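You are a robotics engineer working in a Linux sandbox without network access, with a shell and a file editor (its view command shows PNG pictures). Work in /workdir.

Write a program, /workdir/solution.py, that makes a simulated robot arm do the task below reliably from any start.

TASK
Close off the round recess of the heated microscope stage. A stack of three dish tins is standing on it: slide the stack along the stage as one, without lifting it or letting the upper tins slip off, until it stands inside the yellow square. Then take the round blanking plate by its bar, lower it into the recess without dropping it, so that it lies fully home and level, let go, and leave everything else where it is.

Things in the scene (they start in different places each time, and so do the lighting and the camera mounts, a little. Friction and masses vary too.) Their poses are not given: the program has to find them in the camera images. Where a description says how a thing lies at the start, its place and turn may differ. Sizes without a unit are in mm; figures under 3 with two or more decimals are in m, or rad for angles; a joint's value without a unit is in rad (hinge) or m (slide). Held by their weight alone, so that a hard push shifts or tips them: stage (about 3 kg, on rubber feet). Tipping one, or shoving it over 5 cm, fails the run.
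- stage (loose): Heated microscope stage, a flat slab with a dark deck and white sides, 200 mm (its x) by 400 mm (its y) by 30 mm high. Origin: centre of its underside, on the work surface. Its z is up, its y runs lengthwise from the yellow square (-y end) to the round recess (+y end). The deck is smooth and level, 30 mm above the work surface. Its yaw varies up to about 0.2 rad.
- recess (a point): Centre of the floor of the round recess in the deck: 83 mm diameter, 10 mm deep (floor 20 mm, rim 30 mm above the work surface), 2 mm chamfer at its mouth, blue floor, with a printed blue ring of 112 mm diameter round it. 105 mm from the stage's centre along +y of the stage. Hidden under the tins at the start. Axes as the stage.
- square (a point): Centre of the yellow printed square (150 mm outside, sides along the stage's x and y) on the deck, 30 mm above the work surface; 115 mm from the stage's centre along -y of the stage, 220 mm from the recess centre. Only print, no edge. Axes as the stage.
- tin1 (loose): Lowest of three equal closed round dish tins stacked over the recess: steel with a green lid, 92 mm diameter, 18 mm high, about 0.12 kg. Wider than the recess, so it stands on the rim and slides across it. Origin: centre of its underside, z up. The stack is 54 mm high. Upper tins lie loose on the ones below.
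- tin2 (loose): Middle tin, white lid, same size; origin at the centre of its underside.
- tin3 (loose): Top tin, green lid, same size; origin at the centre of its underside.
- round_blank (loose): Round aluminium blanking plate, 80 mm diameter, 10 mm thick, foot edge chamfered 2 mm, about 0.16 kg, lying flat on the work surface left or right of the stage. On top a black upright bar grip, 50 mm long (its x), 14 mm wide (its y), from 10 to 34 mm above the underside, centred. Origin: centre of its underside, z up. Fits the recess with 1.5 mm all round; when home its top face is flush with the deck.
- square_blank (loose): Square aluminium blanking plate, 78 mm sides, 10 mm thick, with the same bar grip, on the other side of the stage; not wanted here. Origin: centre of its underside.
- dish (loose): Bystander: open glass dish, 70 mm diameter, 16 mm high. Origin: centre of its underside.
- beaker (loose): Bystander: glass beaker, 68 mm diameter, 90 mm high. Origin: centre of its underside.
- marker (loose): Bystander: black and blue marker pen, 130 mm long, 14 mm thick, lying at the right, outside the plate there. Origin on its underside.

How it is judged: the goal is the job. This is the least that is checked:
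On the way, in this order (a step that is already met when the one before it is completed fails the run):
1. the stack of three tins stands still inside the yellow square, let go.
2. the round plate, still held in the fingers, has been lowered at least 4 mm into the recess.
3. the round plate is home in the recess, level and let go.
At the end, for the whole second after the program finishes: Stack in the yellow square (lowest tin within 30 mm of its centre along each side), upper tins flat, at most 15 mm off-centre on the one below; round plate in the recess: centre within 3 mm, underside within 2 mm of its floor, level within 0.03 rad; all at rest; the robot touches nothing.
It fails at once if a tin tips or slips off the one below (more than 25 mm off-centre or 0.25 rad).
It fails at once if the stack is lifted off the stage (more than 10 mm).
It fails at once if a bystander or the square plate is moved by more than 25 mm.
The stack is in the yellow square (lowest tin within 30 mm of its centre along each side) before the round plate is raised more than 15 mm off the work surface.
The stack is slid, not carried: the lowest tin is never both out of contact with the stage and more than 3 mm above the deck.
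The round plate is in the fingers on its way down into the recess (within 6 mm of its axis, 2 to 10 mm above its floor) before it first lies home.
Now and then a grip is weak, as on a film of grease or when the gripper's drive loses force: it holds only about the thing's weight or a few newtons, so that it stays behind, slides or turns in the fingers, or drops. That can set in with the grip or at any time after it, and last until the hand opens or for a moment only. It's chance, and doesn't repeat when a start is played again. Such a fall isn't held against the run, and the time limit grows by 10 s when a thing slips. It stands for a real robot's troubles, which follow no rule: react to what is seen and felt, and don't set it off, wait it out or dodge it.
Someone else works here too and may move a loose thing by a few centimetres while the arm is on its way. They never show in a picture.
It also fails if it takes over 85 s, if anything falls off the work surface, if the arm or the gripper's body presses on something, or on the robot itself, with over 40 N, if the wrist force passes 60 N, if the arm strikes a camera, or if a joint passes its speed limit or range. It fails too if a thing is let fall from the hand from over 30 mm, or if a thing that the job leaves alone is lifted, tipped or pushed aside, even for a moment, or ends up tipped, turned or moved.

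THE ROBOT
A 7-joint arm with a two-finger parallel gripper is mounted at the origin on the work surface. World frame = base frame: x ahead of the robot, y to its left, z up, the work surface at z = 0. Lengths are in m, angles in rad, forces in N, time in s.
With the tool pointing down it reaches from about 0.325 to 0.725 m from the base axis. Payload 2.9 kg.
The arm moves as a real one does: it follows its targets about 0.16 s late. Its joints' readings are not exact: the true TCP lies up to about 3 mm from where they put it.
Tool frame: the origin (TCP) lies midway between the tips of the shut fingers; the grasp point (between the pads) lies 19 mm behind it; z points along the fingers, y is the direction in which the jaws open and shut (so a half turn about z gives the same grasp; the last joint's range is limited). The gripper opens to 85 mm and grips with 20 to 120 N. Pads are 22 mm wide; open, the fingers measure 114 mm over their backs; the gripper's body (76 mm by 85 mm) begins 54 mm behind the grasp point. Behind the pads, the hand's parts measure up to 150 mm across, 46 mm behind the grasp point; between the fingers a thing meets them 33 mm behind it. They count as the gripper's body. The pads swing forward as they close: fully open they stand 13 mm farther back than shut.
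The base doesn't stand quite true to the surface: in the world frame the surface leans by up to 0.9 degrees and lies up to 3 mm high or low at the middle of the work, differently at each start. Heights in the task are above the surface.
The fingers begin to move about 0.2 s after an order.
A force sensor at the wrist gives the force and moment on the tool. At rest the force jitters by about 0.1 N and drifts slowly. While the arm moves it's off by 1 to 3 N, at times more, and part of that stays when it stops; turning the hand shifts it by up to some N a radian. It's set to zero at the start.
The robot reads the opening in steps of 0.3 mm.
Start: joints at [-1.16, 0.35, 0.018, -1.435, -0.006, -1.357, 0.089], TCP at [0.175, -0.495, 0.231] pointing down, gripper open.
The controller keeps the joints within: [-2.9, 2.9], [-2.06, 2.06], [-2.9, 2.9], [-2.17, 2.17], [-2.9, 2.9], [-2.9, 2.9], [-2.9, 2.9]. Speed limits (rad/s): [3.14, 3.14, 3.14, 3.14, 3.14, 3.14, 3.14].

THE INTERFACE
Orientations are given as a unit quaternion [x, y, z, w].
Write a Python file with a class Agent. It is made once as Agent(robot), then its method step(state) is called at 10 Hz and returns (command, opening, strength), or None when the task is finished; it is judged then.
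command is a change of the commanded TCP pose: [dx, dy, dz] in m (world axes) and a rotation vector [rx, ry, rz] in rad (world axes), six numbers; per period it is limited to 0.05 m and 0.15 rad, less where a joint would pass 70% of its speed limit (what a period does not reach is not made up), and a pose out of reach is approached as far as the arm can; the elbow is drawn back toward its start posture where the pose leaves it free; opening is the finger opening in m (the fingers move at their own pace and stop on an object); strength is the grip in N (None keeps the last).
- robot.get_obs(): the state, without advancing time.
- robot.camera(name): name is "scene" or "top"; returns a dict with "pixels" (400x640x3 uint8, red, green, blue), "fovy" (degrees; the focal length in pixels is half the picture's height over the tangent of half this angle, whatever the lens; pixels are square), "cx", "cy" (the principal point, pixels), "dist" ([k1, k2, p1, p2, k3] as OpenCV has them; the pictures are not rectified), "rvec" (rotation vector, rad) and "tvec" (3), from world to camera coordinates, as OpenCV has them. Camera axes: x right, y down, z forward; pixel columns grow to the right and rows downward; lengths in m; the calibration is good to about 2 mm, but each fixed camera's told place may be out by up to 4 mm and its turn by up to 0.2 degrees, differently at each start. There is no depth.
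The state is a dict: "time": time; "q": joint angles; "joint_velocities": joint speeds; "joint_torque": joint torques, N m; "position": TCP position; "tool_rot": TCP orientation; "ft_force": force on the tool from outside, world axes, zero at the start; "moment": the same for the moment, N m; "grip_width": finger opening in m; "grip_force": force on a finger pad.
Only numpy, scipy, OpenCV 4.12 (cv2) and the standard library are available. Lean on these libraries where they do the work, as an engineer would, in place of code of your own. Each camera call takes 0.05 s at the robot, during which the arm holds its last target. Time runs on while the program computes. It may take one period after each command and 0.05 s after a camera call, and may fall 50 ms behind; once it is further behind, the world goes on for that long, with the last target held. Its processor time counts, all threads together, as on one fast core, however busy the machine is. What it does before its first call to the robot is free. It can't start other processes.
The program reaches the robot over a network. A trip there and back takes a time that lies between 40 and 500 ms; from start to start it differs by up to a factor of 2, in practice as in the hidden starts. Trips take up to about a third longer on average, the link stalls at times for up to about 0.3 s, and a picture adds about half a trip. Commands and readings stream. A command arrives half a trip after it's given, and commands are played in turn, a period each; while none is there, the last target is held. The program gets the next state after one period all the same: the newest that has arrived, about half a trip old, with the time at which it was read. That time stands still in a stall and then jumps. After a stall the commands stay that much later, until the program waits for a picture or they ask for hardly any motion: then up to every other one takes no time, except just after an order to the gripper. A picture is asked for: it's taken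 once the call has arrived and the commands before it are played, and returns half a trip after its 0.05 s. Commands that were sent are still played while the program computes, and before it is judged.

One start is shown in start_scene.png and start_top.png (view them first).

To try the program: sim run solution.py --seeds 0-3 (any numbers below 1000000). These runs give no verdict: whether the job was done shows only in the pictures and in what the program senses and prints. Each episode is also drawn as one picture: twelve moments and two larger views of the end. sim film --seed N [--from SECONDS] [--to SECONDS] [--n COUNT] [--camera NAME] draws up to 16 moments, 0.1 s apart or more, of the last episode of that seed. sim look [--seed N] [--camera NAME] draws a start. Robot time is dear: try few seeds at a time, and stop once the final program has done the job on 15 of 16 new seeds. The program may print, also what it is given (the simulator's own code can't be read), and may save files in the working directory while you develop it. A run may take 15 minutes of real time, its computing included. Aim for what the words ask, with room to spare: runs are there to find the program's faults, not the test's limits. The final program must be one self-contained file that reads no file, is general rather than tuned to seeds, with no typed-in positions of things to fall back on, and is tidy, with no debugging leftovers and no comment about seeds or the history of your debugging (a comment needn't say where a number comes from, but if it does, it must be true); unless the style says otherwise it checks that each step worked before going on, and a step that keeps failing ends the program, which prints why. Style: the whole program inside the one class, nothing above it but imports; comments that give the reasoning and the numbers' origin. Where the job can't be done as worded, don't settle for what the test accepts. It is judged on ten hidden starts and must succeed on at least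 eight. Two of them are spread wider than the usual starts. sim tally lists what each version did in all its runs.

View /workdir/start_scene.png

View /workdir/start_top.png

```bash
cd /workdir; ls -la; sim --help; sim run --help; sim look --help; sim film --help; nproc; python3 -c "import cv2,scipy,numpy;print(cv2.__version__,scipy.__version__,numpy.__version__)"
```

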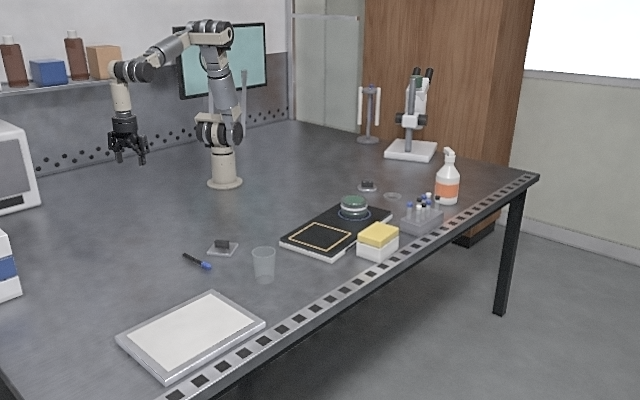

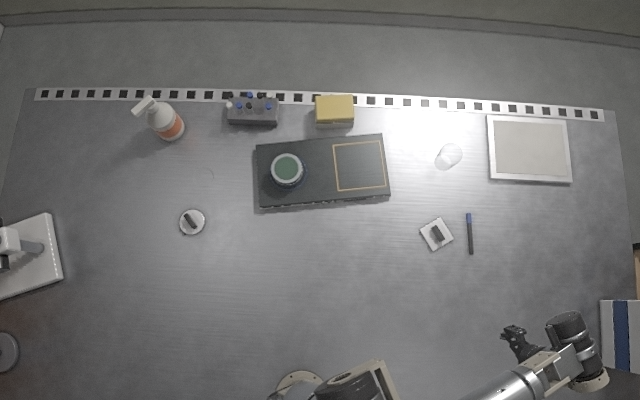

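```text
total 640
drwxr-xr-x  3 agent agent   4096 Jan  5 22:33 .
drwxr-xr-x 23 root  root    4096 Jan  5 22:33 ..
drwxr-xr-x  2 agent agent   4096 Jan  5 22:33 pics
-rw-r--r--  1 agent agent 340569 Jan  1  1970 start_scene.png
-rw-r--r--  1 agent agent 295766 Jan  1  1970 start_top.png
usage: sim [-h] {run,look,film,tally} ...

positional arguments:
  {run,look,film,tally}

options:
  -h, --help            show this help message and exit
usage: sim run [-h] [--seeds SEEDS] [--film] program

positional arguments:
  program

options:
  -h, --help     show this help message and exit
  --seeds SEEDS
  --film
usage: sim look [-h] [--seed SEED] [--camera CAMERA]

options:
  -h, --help       show this help message and exit
  --seed SEED
  --camera CAMERA
usage: sim film [-h] [--seed SEED] [--from START] [--to STOP] [--n N]
                [--camera CAMERA]

options:
  -h, --help       show this help message and exit
  --seed SEED
  --from START
  --to STOP
  --n N
  --camera CAMERA
4
4.12.0 1.16.1 2.3.5
```

```bash
cd /workdir; mkdir -p data; cat > grab.py <<'E'
import numpy as np, pickle, os, time
class Agent:
    def __init__(s, robot): s.r=robot
    def step(s, st):
        d={'st':st,'top':[], 'scene':[]}
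        for n in ['top','scene','top','scene']:
            d[n].append(s.r.camera(n)); print(n, s.r.get_obs()['time'])
        k=len([f for f in os.listdir('data') if f.startswith('g')])
        pickle.dump(d,open('data/g%02d_%d.pkl'%(k,os.getpid()),'wb'))
        if k==0:
            print(st)
        for n in ['top','scene']: print({a:b for a,b in d[n][0].items() if a!='pixels'})
        return None
E
time sim run grab.py --seeds 0-7; ls data pics
```

```text
seed 0: ran (1.97 s)
  peaks (forces smoothed over 0.04 s; joint_speed as a share of its limit): {'wrist_N': 0.01, 'joint_speed': 0.0}
  printed:
    top 0.125
    scene 0.2667
    top 0.4667
    scene 0.6333
    {'fovy': 53.25578097731263, 'cx': 316.8719406931724, 'cy': 204.6950606471212, 'dist': array([-0.10279862,  0.        ,  0.        ,  0.        ,  0.        ]), 'rvec': array([ 2.07727155, -2.12909189,  0.22085109]), 'tvec': array([-0.03612794,  0.55728836,  1.09255199])}
    {'fovy': 43.3496564728666, 'cx': 311.9142294121683, 'cy': 201.0316579940852, 'dist': array([0.04122442, 0.        , 0.        , 0.        , 0.        ]), 'rvec': array([ 1.86330709,  0.74428882, -0.48125304]), 'tvec': array([-0.37392411, -0.09649607,  2.16894942])}
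seed 1: ran (1.76 s)
  peaks (forces smoothed over 0.04 s; joint_speed as a share of its limit): {'wrist_N': 0.68, 'joint_speed': 0.0}
  printed:
    top 0.0917
    scene 0.2
    top 0.3167
    scene 0.4333
    {'time': 0.0, 'q': array([-1.16390088,  0.3548153 ,  0.02224049, -1.44144306, -0.0061024 ,
           -1.35608914,  0.09031065]), 'joint_velocities': array([-5.92150164e-03,  1.97702739e-03, -1.14119085e-03, -1.53303032e-06,
            5.49068976e-04,  1.74359985e-03,  1.70701455e-04]), 'joint_torque': array([ 2.71000012e-01, -2.31008003e+01, -1.31106011e+00,  1.23481304e+01,
           -1.96287323e+00, -4.63050250e-02,  1.47664159e-02]), 'position': array([ 0.1742769 , -0.49305364,  0.22587889]), 'tool_rot': array([ 0.8161964 , -0.57774926, -0.00416752, -0.00344562]), 'ft_force': array([0., 0., 0.]), 'moment': array([ 0.00516926, -0.01182702,  0.00349914]), 'grip_force': 0.0, 'grip_width': 0.085536}
    {'fovy': 53.25578097731263, 'cx': 316.8719406931724, 'cy': 204.6950606471212, 'dist': array([-0.10279862,  0.        ,  0.        ,  0.        ,  0.        ]), 'rvec': array([ 2.06505879, -2.15006014,  0.22188806]), 'tvec': array([-0.01425464,  0.55684383,  1.11722714])}
    {'fovy': 43.3496564728666, 'cx': 311.9142294121683, 'cy': 201.0316579940852, 'dist': array([0.04122442, 0.        , 0.        , 0.        , 0.        ]), 'rvec': array([ 1.84791792,  0.7228149 , -0.49169008]), 'tvec': array([-0.38086043, -0.08848171,  2.1704737 ])}
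seed 2: ran (1.88 s)
  peaks (forces smoothed over 0.04 s; joint_speed as a share of its limit): {'wrist_N': 0.81, 'joint_speed': 0.01}
  printed:
    top 0.2
    scene 0.325
    top 0.4417
    scene 0.5667
    {'fovy': 53.25578097731263, 'cx': 316.8719406931724, 'cy': 204.6950606471212, 'dist': array([-0.10279862,  0.        ,  0.        ,  0.        ,  0.        ]), 'rvec': array([ 1.99565338, -2.20945532,  0.23939493]), 'tvec': array([0.00861776, 0.56000919, 1.11219055])}
    {'fovy': 43.3496564728666, 'cx': 311.9142294121683, 'cy': 201.0316579940852, 'dist': array([0.04122442, 0.        , 0.        , 0.        , 0.        ]), 'rvec': array([ 1.87016822,  0.73131297, -0.50394234]), 'tvec': array([-0.3707323 , -0.10292392,  2.17596785])}
seed 3: ran (1.77 s)
  peaks (forces smoothed over 0.04 s; joint_speed as a share of its limit): {'wrist_N': 0.88, 'joint_speed': 0.0}
  printed:
    top 0.1
    scene 0.2167
    top 0.3417
    scene 0.45
    {'fovy': 53.25578097731263, 'cx': 316.8719406931724, 'cy': 204.6950606471212, 'dist': array([-0.10279862,  0.        ,  0.        ,  0.        ,  0.        ]), 'rvec': array([ 2.13039311, -2.08415034,  0.20289257]), 'tvec': array([-0.03386129,  0.5360301 ,  1.11959008])}
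    {'fovy': 43.3496564728666, 'cx': 311.9142294121683, 'cy': 201.0316579940852, 'dist': array([0.04122442, 0.        , 0.        , 0.        , 0.        ]), 'rvec': array([ 1.87436481,  0.75238194, -0.47883631]), 'tvec': array([-0.3674683 , -0.1246611 ,  2.18055747])}
seed 4: ran (1.78 s)
  peaks (forces smoothed over 0.04 s; joint_speed as a share of its limit): {'wrist_N': 0.16, 'joint_speed': 0.0}
  printed:
    top 0.1
    scene 0.225
    top 0.3333
    scene 0.4583
    {'fovy': 53.25578097731263, 'cx': 316.8719406931724, 'cy': 204.6950606471212, 'dist': array([-0.10279862,  0.        ,  0.        ,  0.        ,  0.        ]), 'rvec': array([ 2.19488825, -2.01155946,  0.22614757]), 'tvec': array([-0.07916194,  0.55372986,  1.12251178])}
    {'fovy': 43.3496564728666, 'cx': 311.9142294121683, 'cy': 201.0316579940852, 'dist': array([0.04122442, 0.        , 0.        , 0.        , 0.        ]), 'rvec': array([ 1.85905862,  0.73256775, -0.51564211]), 'tvec': array([-0.36904698, -0.06987599,  2.17223697])}
seed 5: ran (2.17 s)
  peaks (forces smoothed over 0.04 s; joint_speed as a share of its limit): {'wrist_N': 0.17, 'joint_speed': 0.01}
  printed:
    top 0.1167
    scene 0.4833
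    top 0.6417
    scene 0.825
    {'fovy': 53.25578097731263, 'cx': 316.8719406931724, 'cy': 204.6950606471212, 'dist': array([-0.10279862,  0.        ,  0.        ,  0.        ,  0.        ]), 'rvec': array([ 1.99365432, -2.21466501,  0.22002412]), 'tvec': array([0.01121544, 0.54955149, 1.10611444])}
    {'fovy': 43.3496564728666, 'cx': 311.9142294121683, 'cy': 201.0316579940852, 'dist': array([0.04122442, 0.        , 0.        , 0.        , 0.        ]), 'rvec': array([ 1.84228178,  0.75112059, -0.46590584]), 'tvec': array([-0.38063934, -0.09950176,  2.17348489])}
seed 6: ran (1.91 s)
  peaks (forces smoothed over 0.04 s; joint_speed as a share of its limit): {'wrist_N': 0.27, 'joint_speed': 0.01}
  printed:
    top 0.1167
    scene 0.2667
    top 0.425
    scene 0.575
    {'fovy': 53.25578097731263, 'cx': 316.8719406931724, 'cy': 204.6950606471212, 'dist': array([-0.10279862,  0.        ,  0.        ,  0.        ,  0.        ]), 'rvec': array([ 2.13380094, -2.10878471,  0.20074604]), 'tvec': array([-0.05721915,  0.56259844,  1.11733476])}
    {'fovy': 43.3496564728666, 'cx': 311.9142294121683, 'cy': 201.0316579940852, 'dist': array([0.04122442, 0.        , 0.        , 0.        , 0.        ]), 'rvec': array([ 1.86023192,  0.73179946, -0.49151367]), 'tvec': array([-0.37776197, -0.0884506 ,  2.17303496])}
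seed 7: ran (1.93 s)
  peaks (forces smoothed over 0.04 s; joint_speed as a share of its limit): {'wrist_N': 0.43, 'joint_speed': 0.0}
  printed:
    top 0.1167
    scene 0.2833
    top 0.4333
    scene 0.6
    {'fovy': 53.25578097731263, 'cx': 316.8719406931724, 'cy': 204.6950606471212, 'dist': array([-0.10279862,  0.        ,  0.        ,  0.        ,  0.        ]), 'rvec': array([ 2.19494309, -1.97675111,  0.23059284]), 'tvec': array([-0.08303694,  0.54538781,  1.09221653])}
    {'fovy': 43.3496564728666, 'cx': 311.9142294121683, 'cy': 201.0316579940852, 'dist': array([0.04122442, 0.        , 0.        , 0.        , 0.        ]), 'rvec': array([ 1.86341889,  0.7071066 , -0.49323744]), 'tvec': array([-0.37667362, -0.0910194 ,  2.16045573])}
8 run
data:
g00_867.pkl
g01_869.pkl
g02_868.pkl
g03_871.pkl
g04_1525.pkl
g05_1531.pkl
g06_1528.pkl
g07_1534.pkl

pics:

real	0m9.657s
user	0m0.024s
sys	0m0.019s
```

```bash
cd /workdir; cat > u.py <<'E'
import numpy as np, cv2, pickle, glob
def K(c):
    f=200/np.tan(np.radians(c['fovy'])/2); return np.array([[f,0,c['cx']],[0,f,c['cy']],[0,0,1]])
def proj(c,P):
    P=np.asarray(P,float); return cv2.projectPoints(P.reshape(-1,3),c['rvec'],c['tvec'],K(c),c['dist'])[0].reshape(P.shape[:-1]+(2,))
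def ortho(c,z,x0=.2,x1=.85,y0=-.6,y1=.6,r=.001):
    X,Y=np.meshgrid(np.arange(x1,x0,-r),np.arange(y1,y0,-r),indexing='ij')
    uv=proj(c,np.stack([X,Y,X*0+z],-1)).astype('f')
    return cv2.remap(c['pixels'],uv,None,cv2.INTER_CUBIC)
def save(n,i): cv2.imwrite(n,i[...,::-1] if i.ndim==3 else i)
G=[pickle.load(open(f,'rb')) for f in sorted(glob.glob('data/g*'))]
E
python3 -c "
from u import *
T=[cv2.resize(g['top'][0]['pixels'][80:290,130:530],None,fx=2.4,fy=2.4,interpolation=cv2.INTER_CUBIC) for g in G]
save('a.png',np.vstack([np.hstack(T[i:i+2]) for i in range(0,8,2)]))
T=[cv2.resize(g['scene'][0]['pixels'][150:310,160:480],None,fx=3,fy=3,interpolation=cv2.INTER_CUBIC) for g in G]
save('b.png',np.vstack([np.hstack(T[i:i+2]) for i in range(0,8,2)]))
for g in G:
  for n in ['top','scene']:
    c=g[n][0];R=cv2.Rodrigues(c['rvec'])[0];print(n,-R.T@c['tvec'],(c['pixels'].astype(float)-g[n][1]['pixels']).std())
"
```

View /workdir/a.png

View /workdir/b.png

```text
top [ 0.30756024 -0.03502369  1.20940265] 2.0323817617681885
scene [ 1.67178655 -1.24288923  0.72401373] 3.411159552532212
top [ 0.29903618 -0.03068691  1.20842379] 2.5531081952590546
scene [ 1.67873975 -1.22481695  0.75135086] 2.9107380197641377
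top [ 0.29750682 -0.04024341  1.20491783] 2.210724219664752
scene [ 1.66789706 -1.23614819  0.77166136] 2.674496245264246
top [ 0.30789004 -0.05574038  1.18644095] 2.6235141216111515
scene [ 1.66099518 -1.22792897  0.76600116] 3.1229739703930184
top [ 0.30389563 -0.04561763  1.21592868] 2.02290643666251
scene [ 1.68378779 -1.20513934  0.75643217] 3.9059403713085104
top [ 0.34235886 -0.05315265  1.20340899] 2.1306914401613417
scene [ 1.67011412 -1.23095847  0.75370327] 3.403698427305612
top [ 0.30179781 -0.03895484  1.19708913] 2.6464552158830146
scene [ 1.66637344 -1.244651    0.7435502 ] 3.0314863427378302
top [ 0.28148922 -0.05887909  1.18935992] 2.080195296796007
scene [ 1.65041322 -1.24925825  0.73022361] 2.6638438978001813
```

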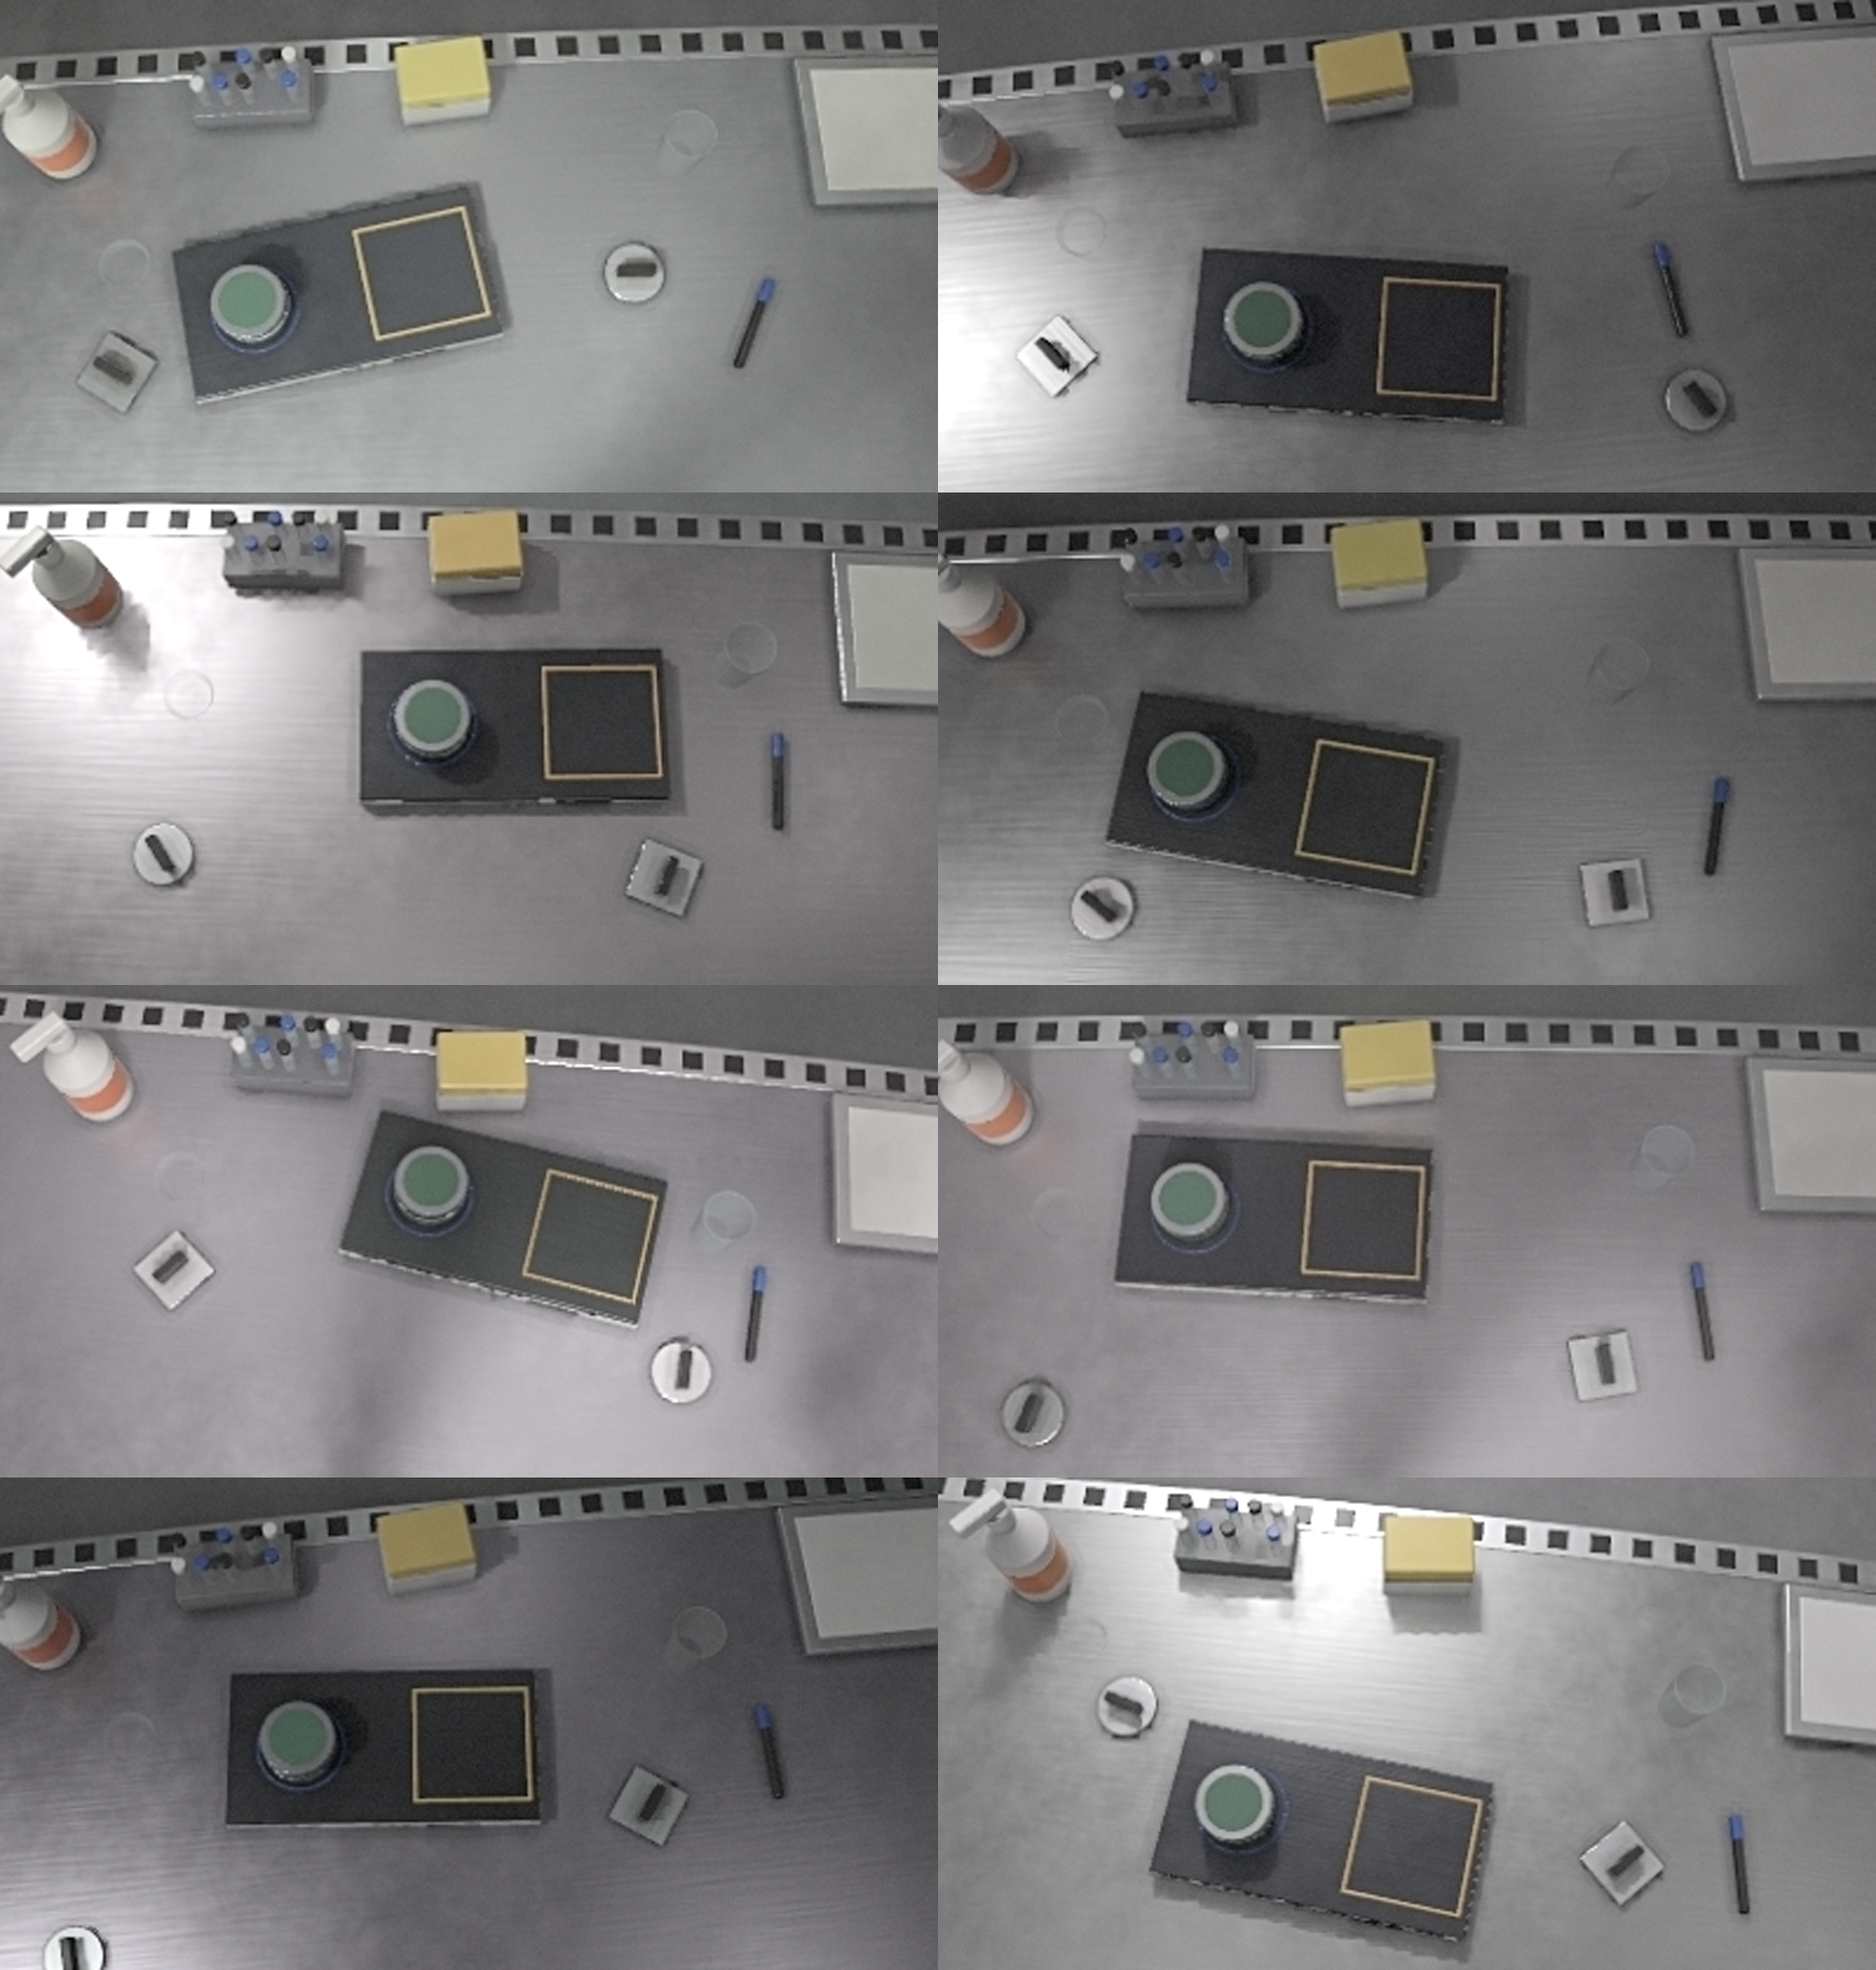

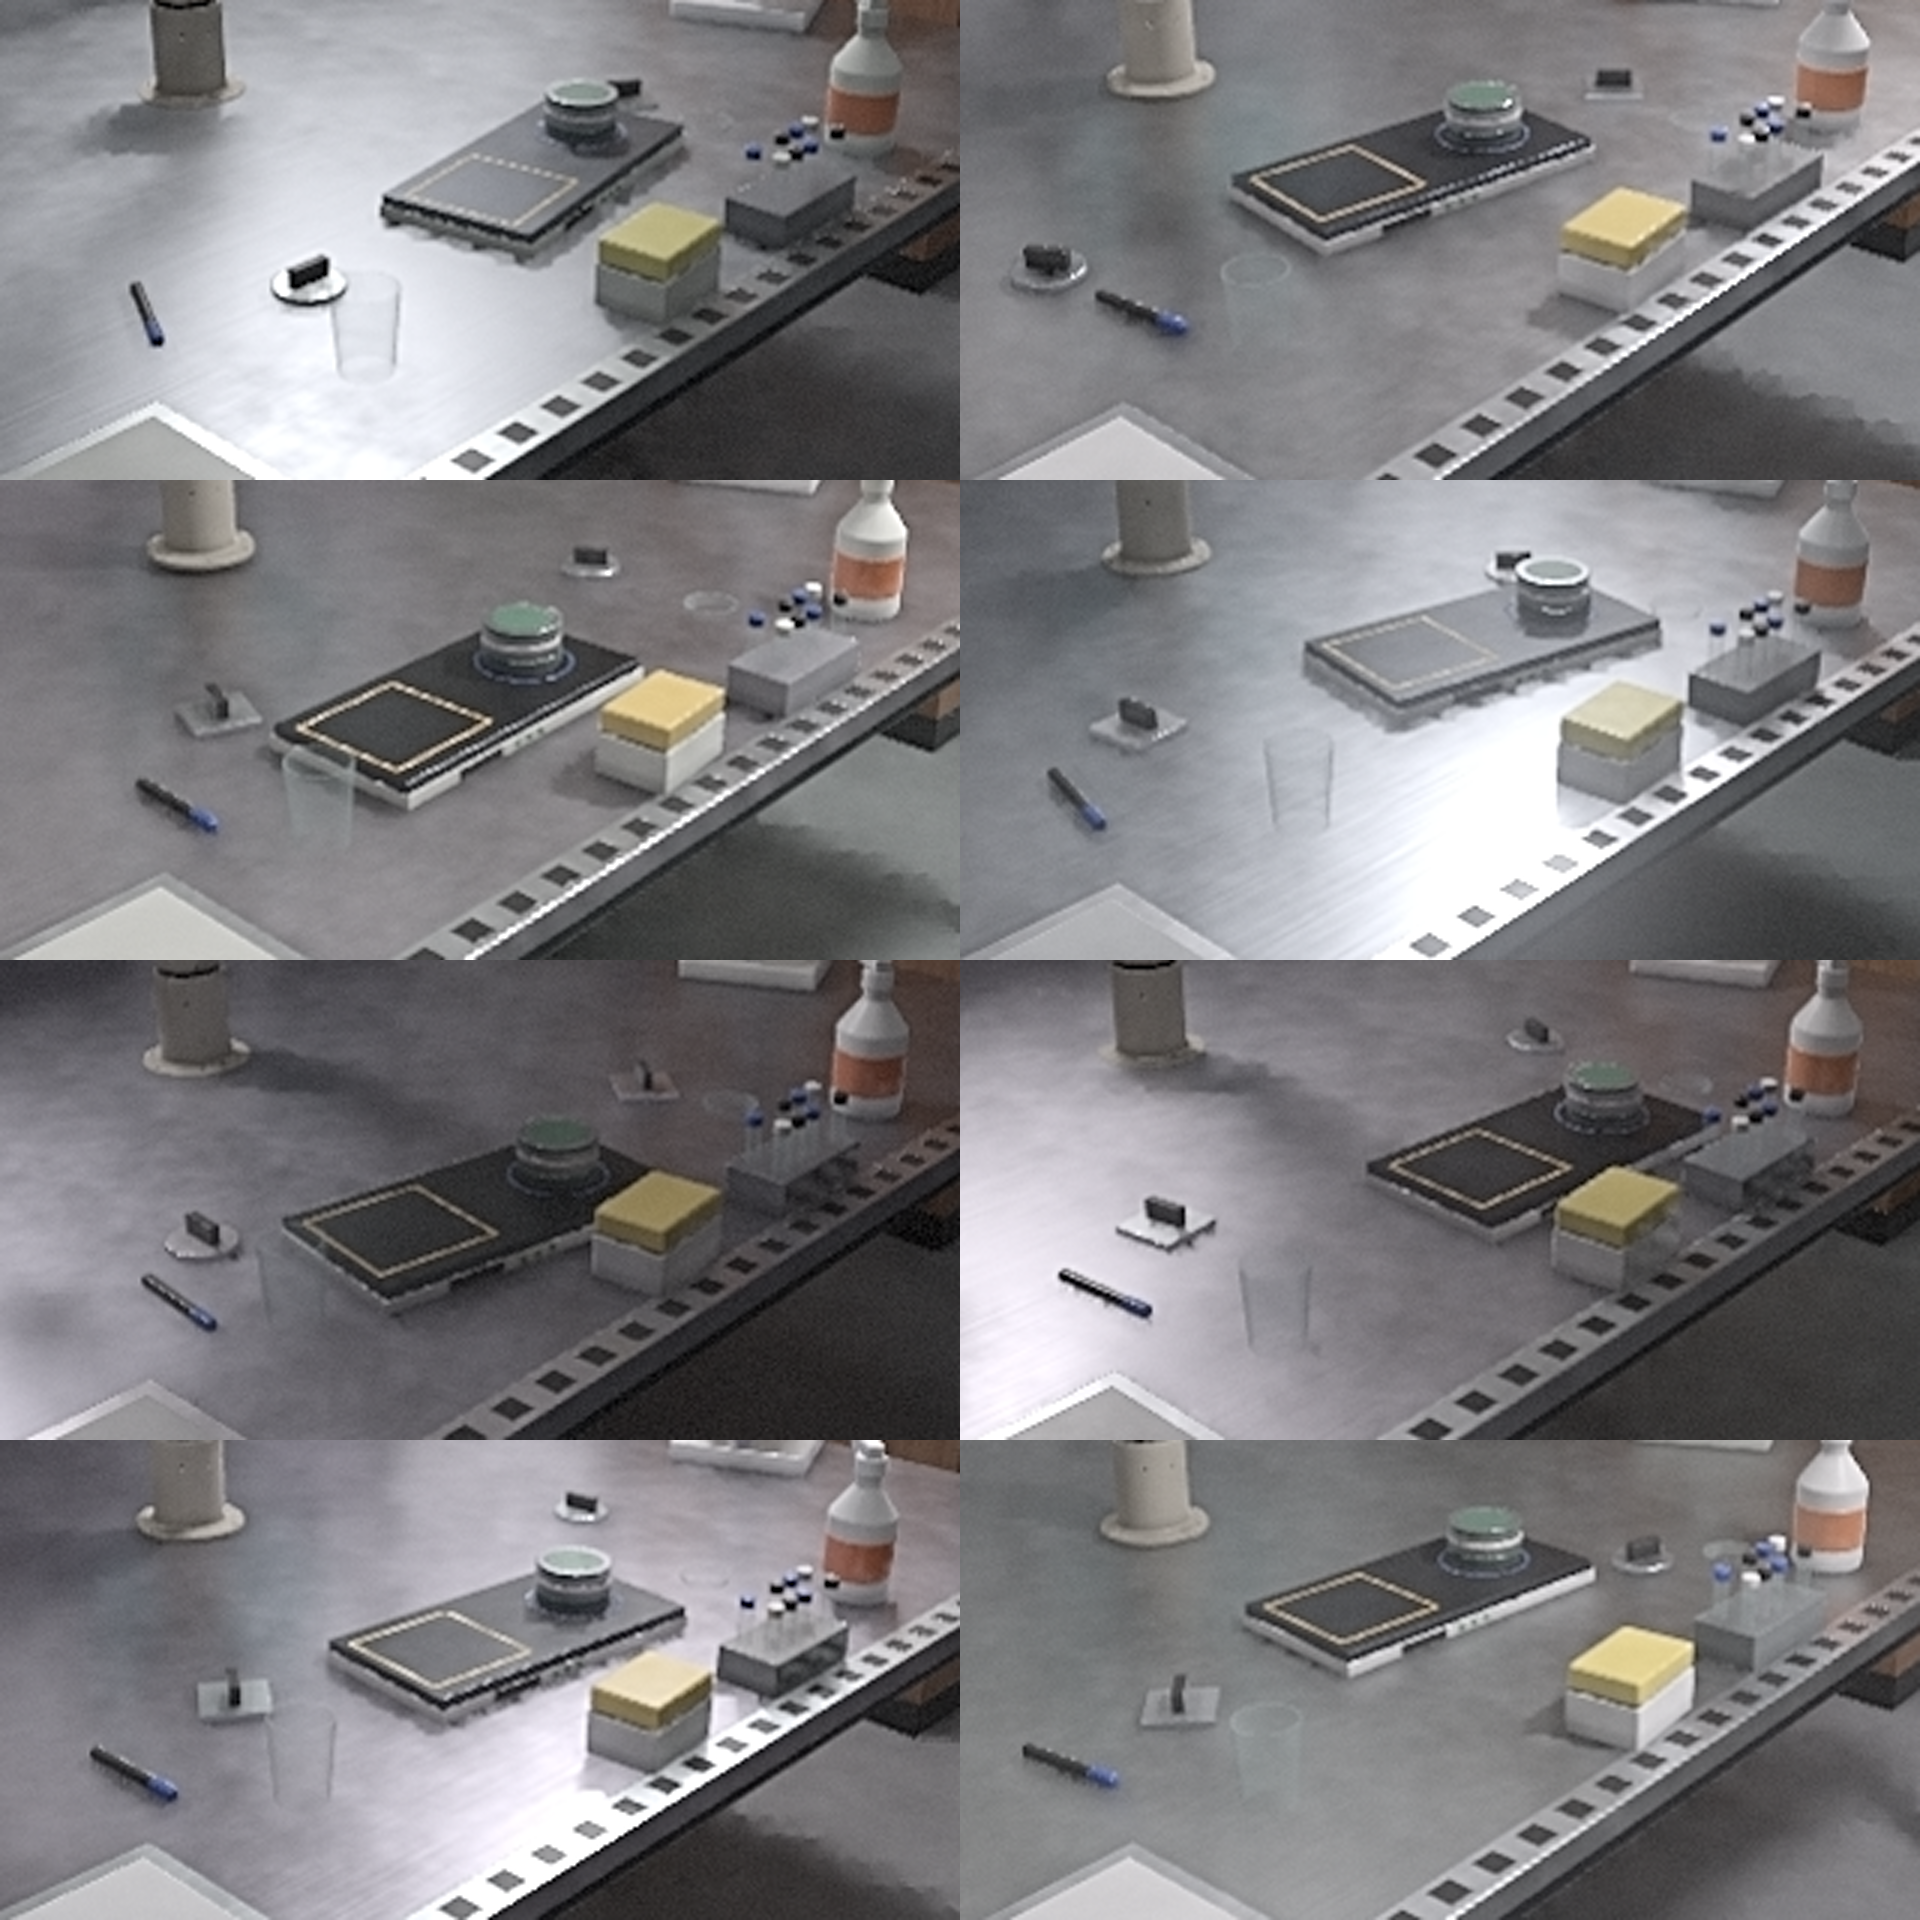

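```bash
cd /workdir; python3 -c "
from u import *
T=[ortho(g['top'][0],.03,.2,.85,-.7,.7,.0015) for g in G]
save('a.png',np.vstack([np.hstack(T[i:i+2]) for i in range(0,8,2)]))
P=[[(634,272),(117,370)],[(1696,400),(1057,355)],[(163,853),(664,877)],[(1102,906),(1615,891)],[(681,1371),(174,1269)],[(1033,1412),(1602,1364)],[(74,1955),(650,1804)],[(1127,1706),(1622,1862)]]
rows=[[],[]]
for g,p in zip(G,P):
  for k,(u,v) in enumerate(p):
    u=int((u*1920/1876)%960/2.4+130);v=int((v*1920/1876)%504/2.4+80)
    rows[k].append(cv2.resize(g['top'][0]['pixels'][v-22:v+22,u-22:u+22],None,fx=9,fy=9,interpolation=0))
save('b.png',np.vstack([np.hstack(r[i:i+4]) for r in rows for i in (0,4)]))
"
```

View /workdir/a.png

View /workdir/b.png

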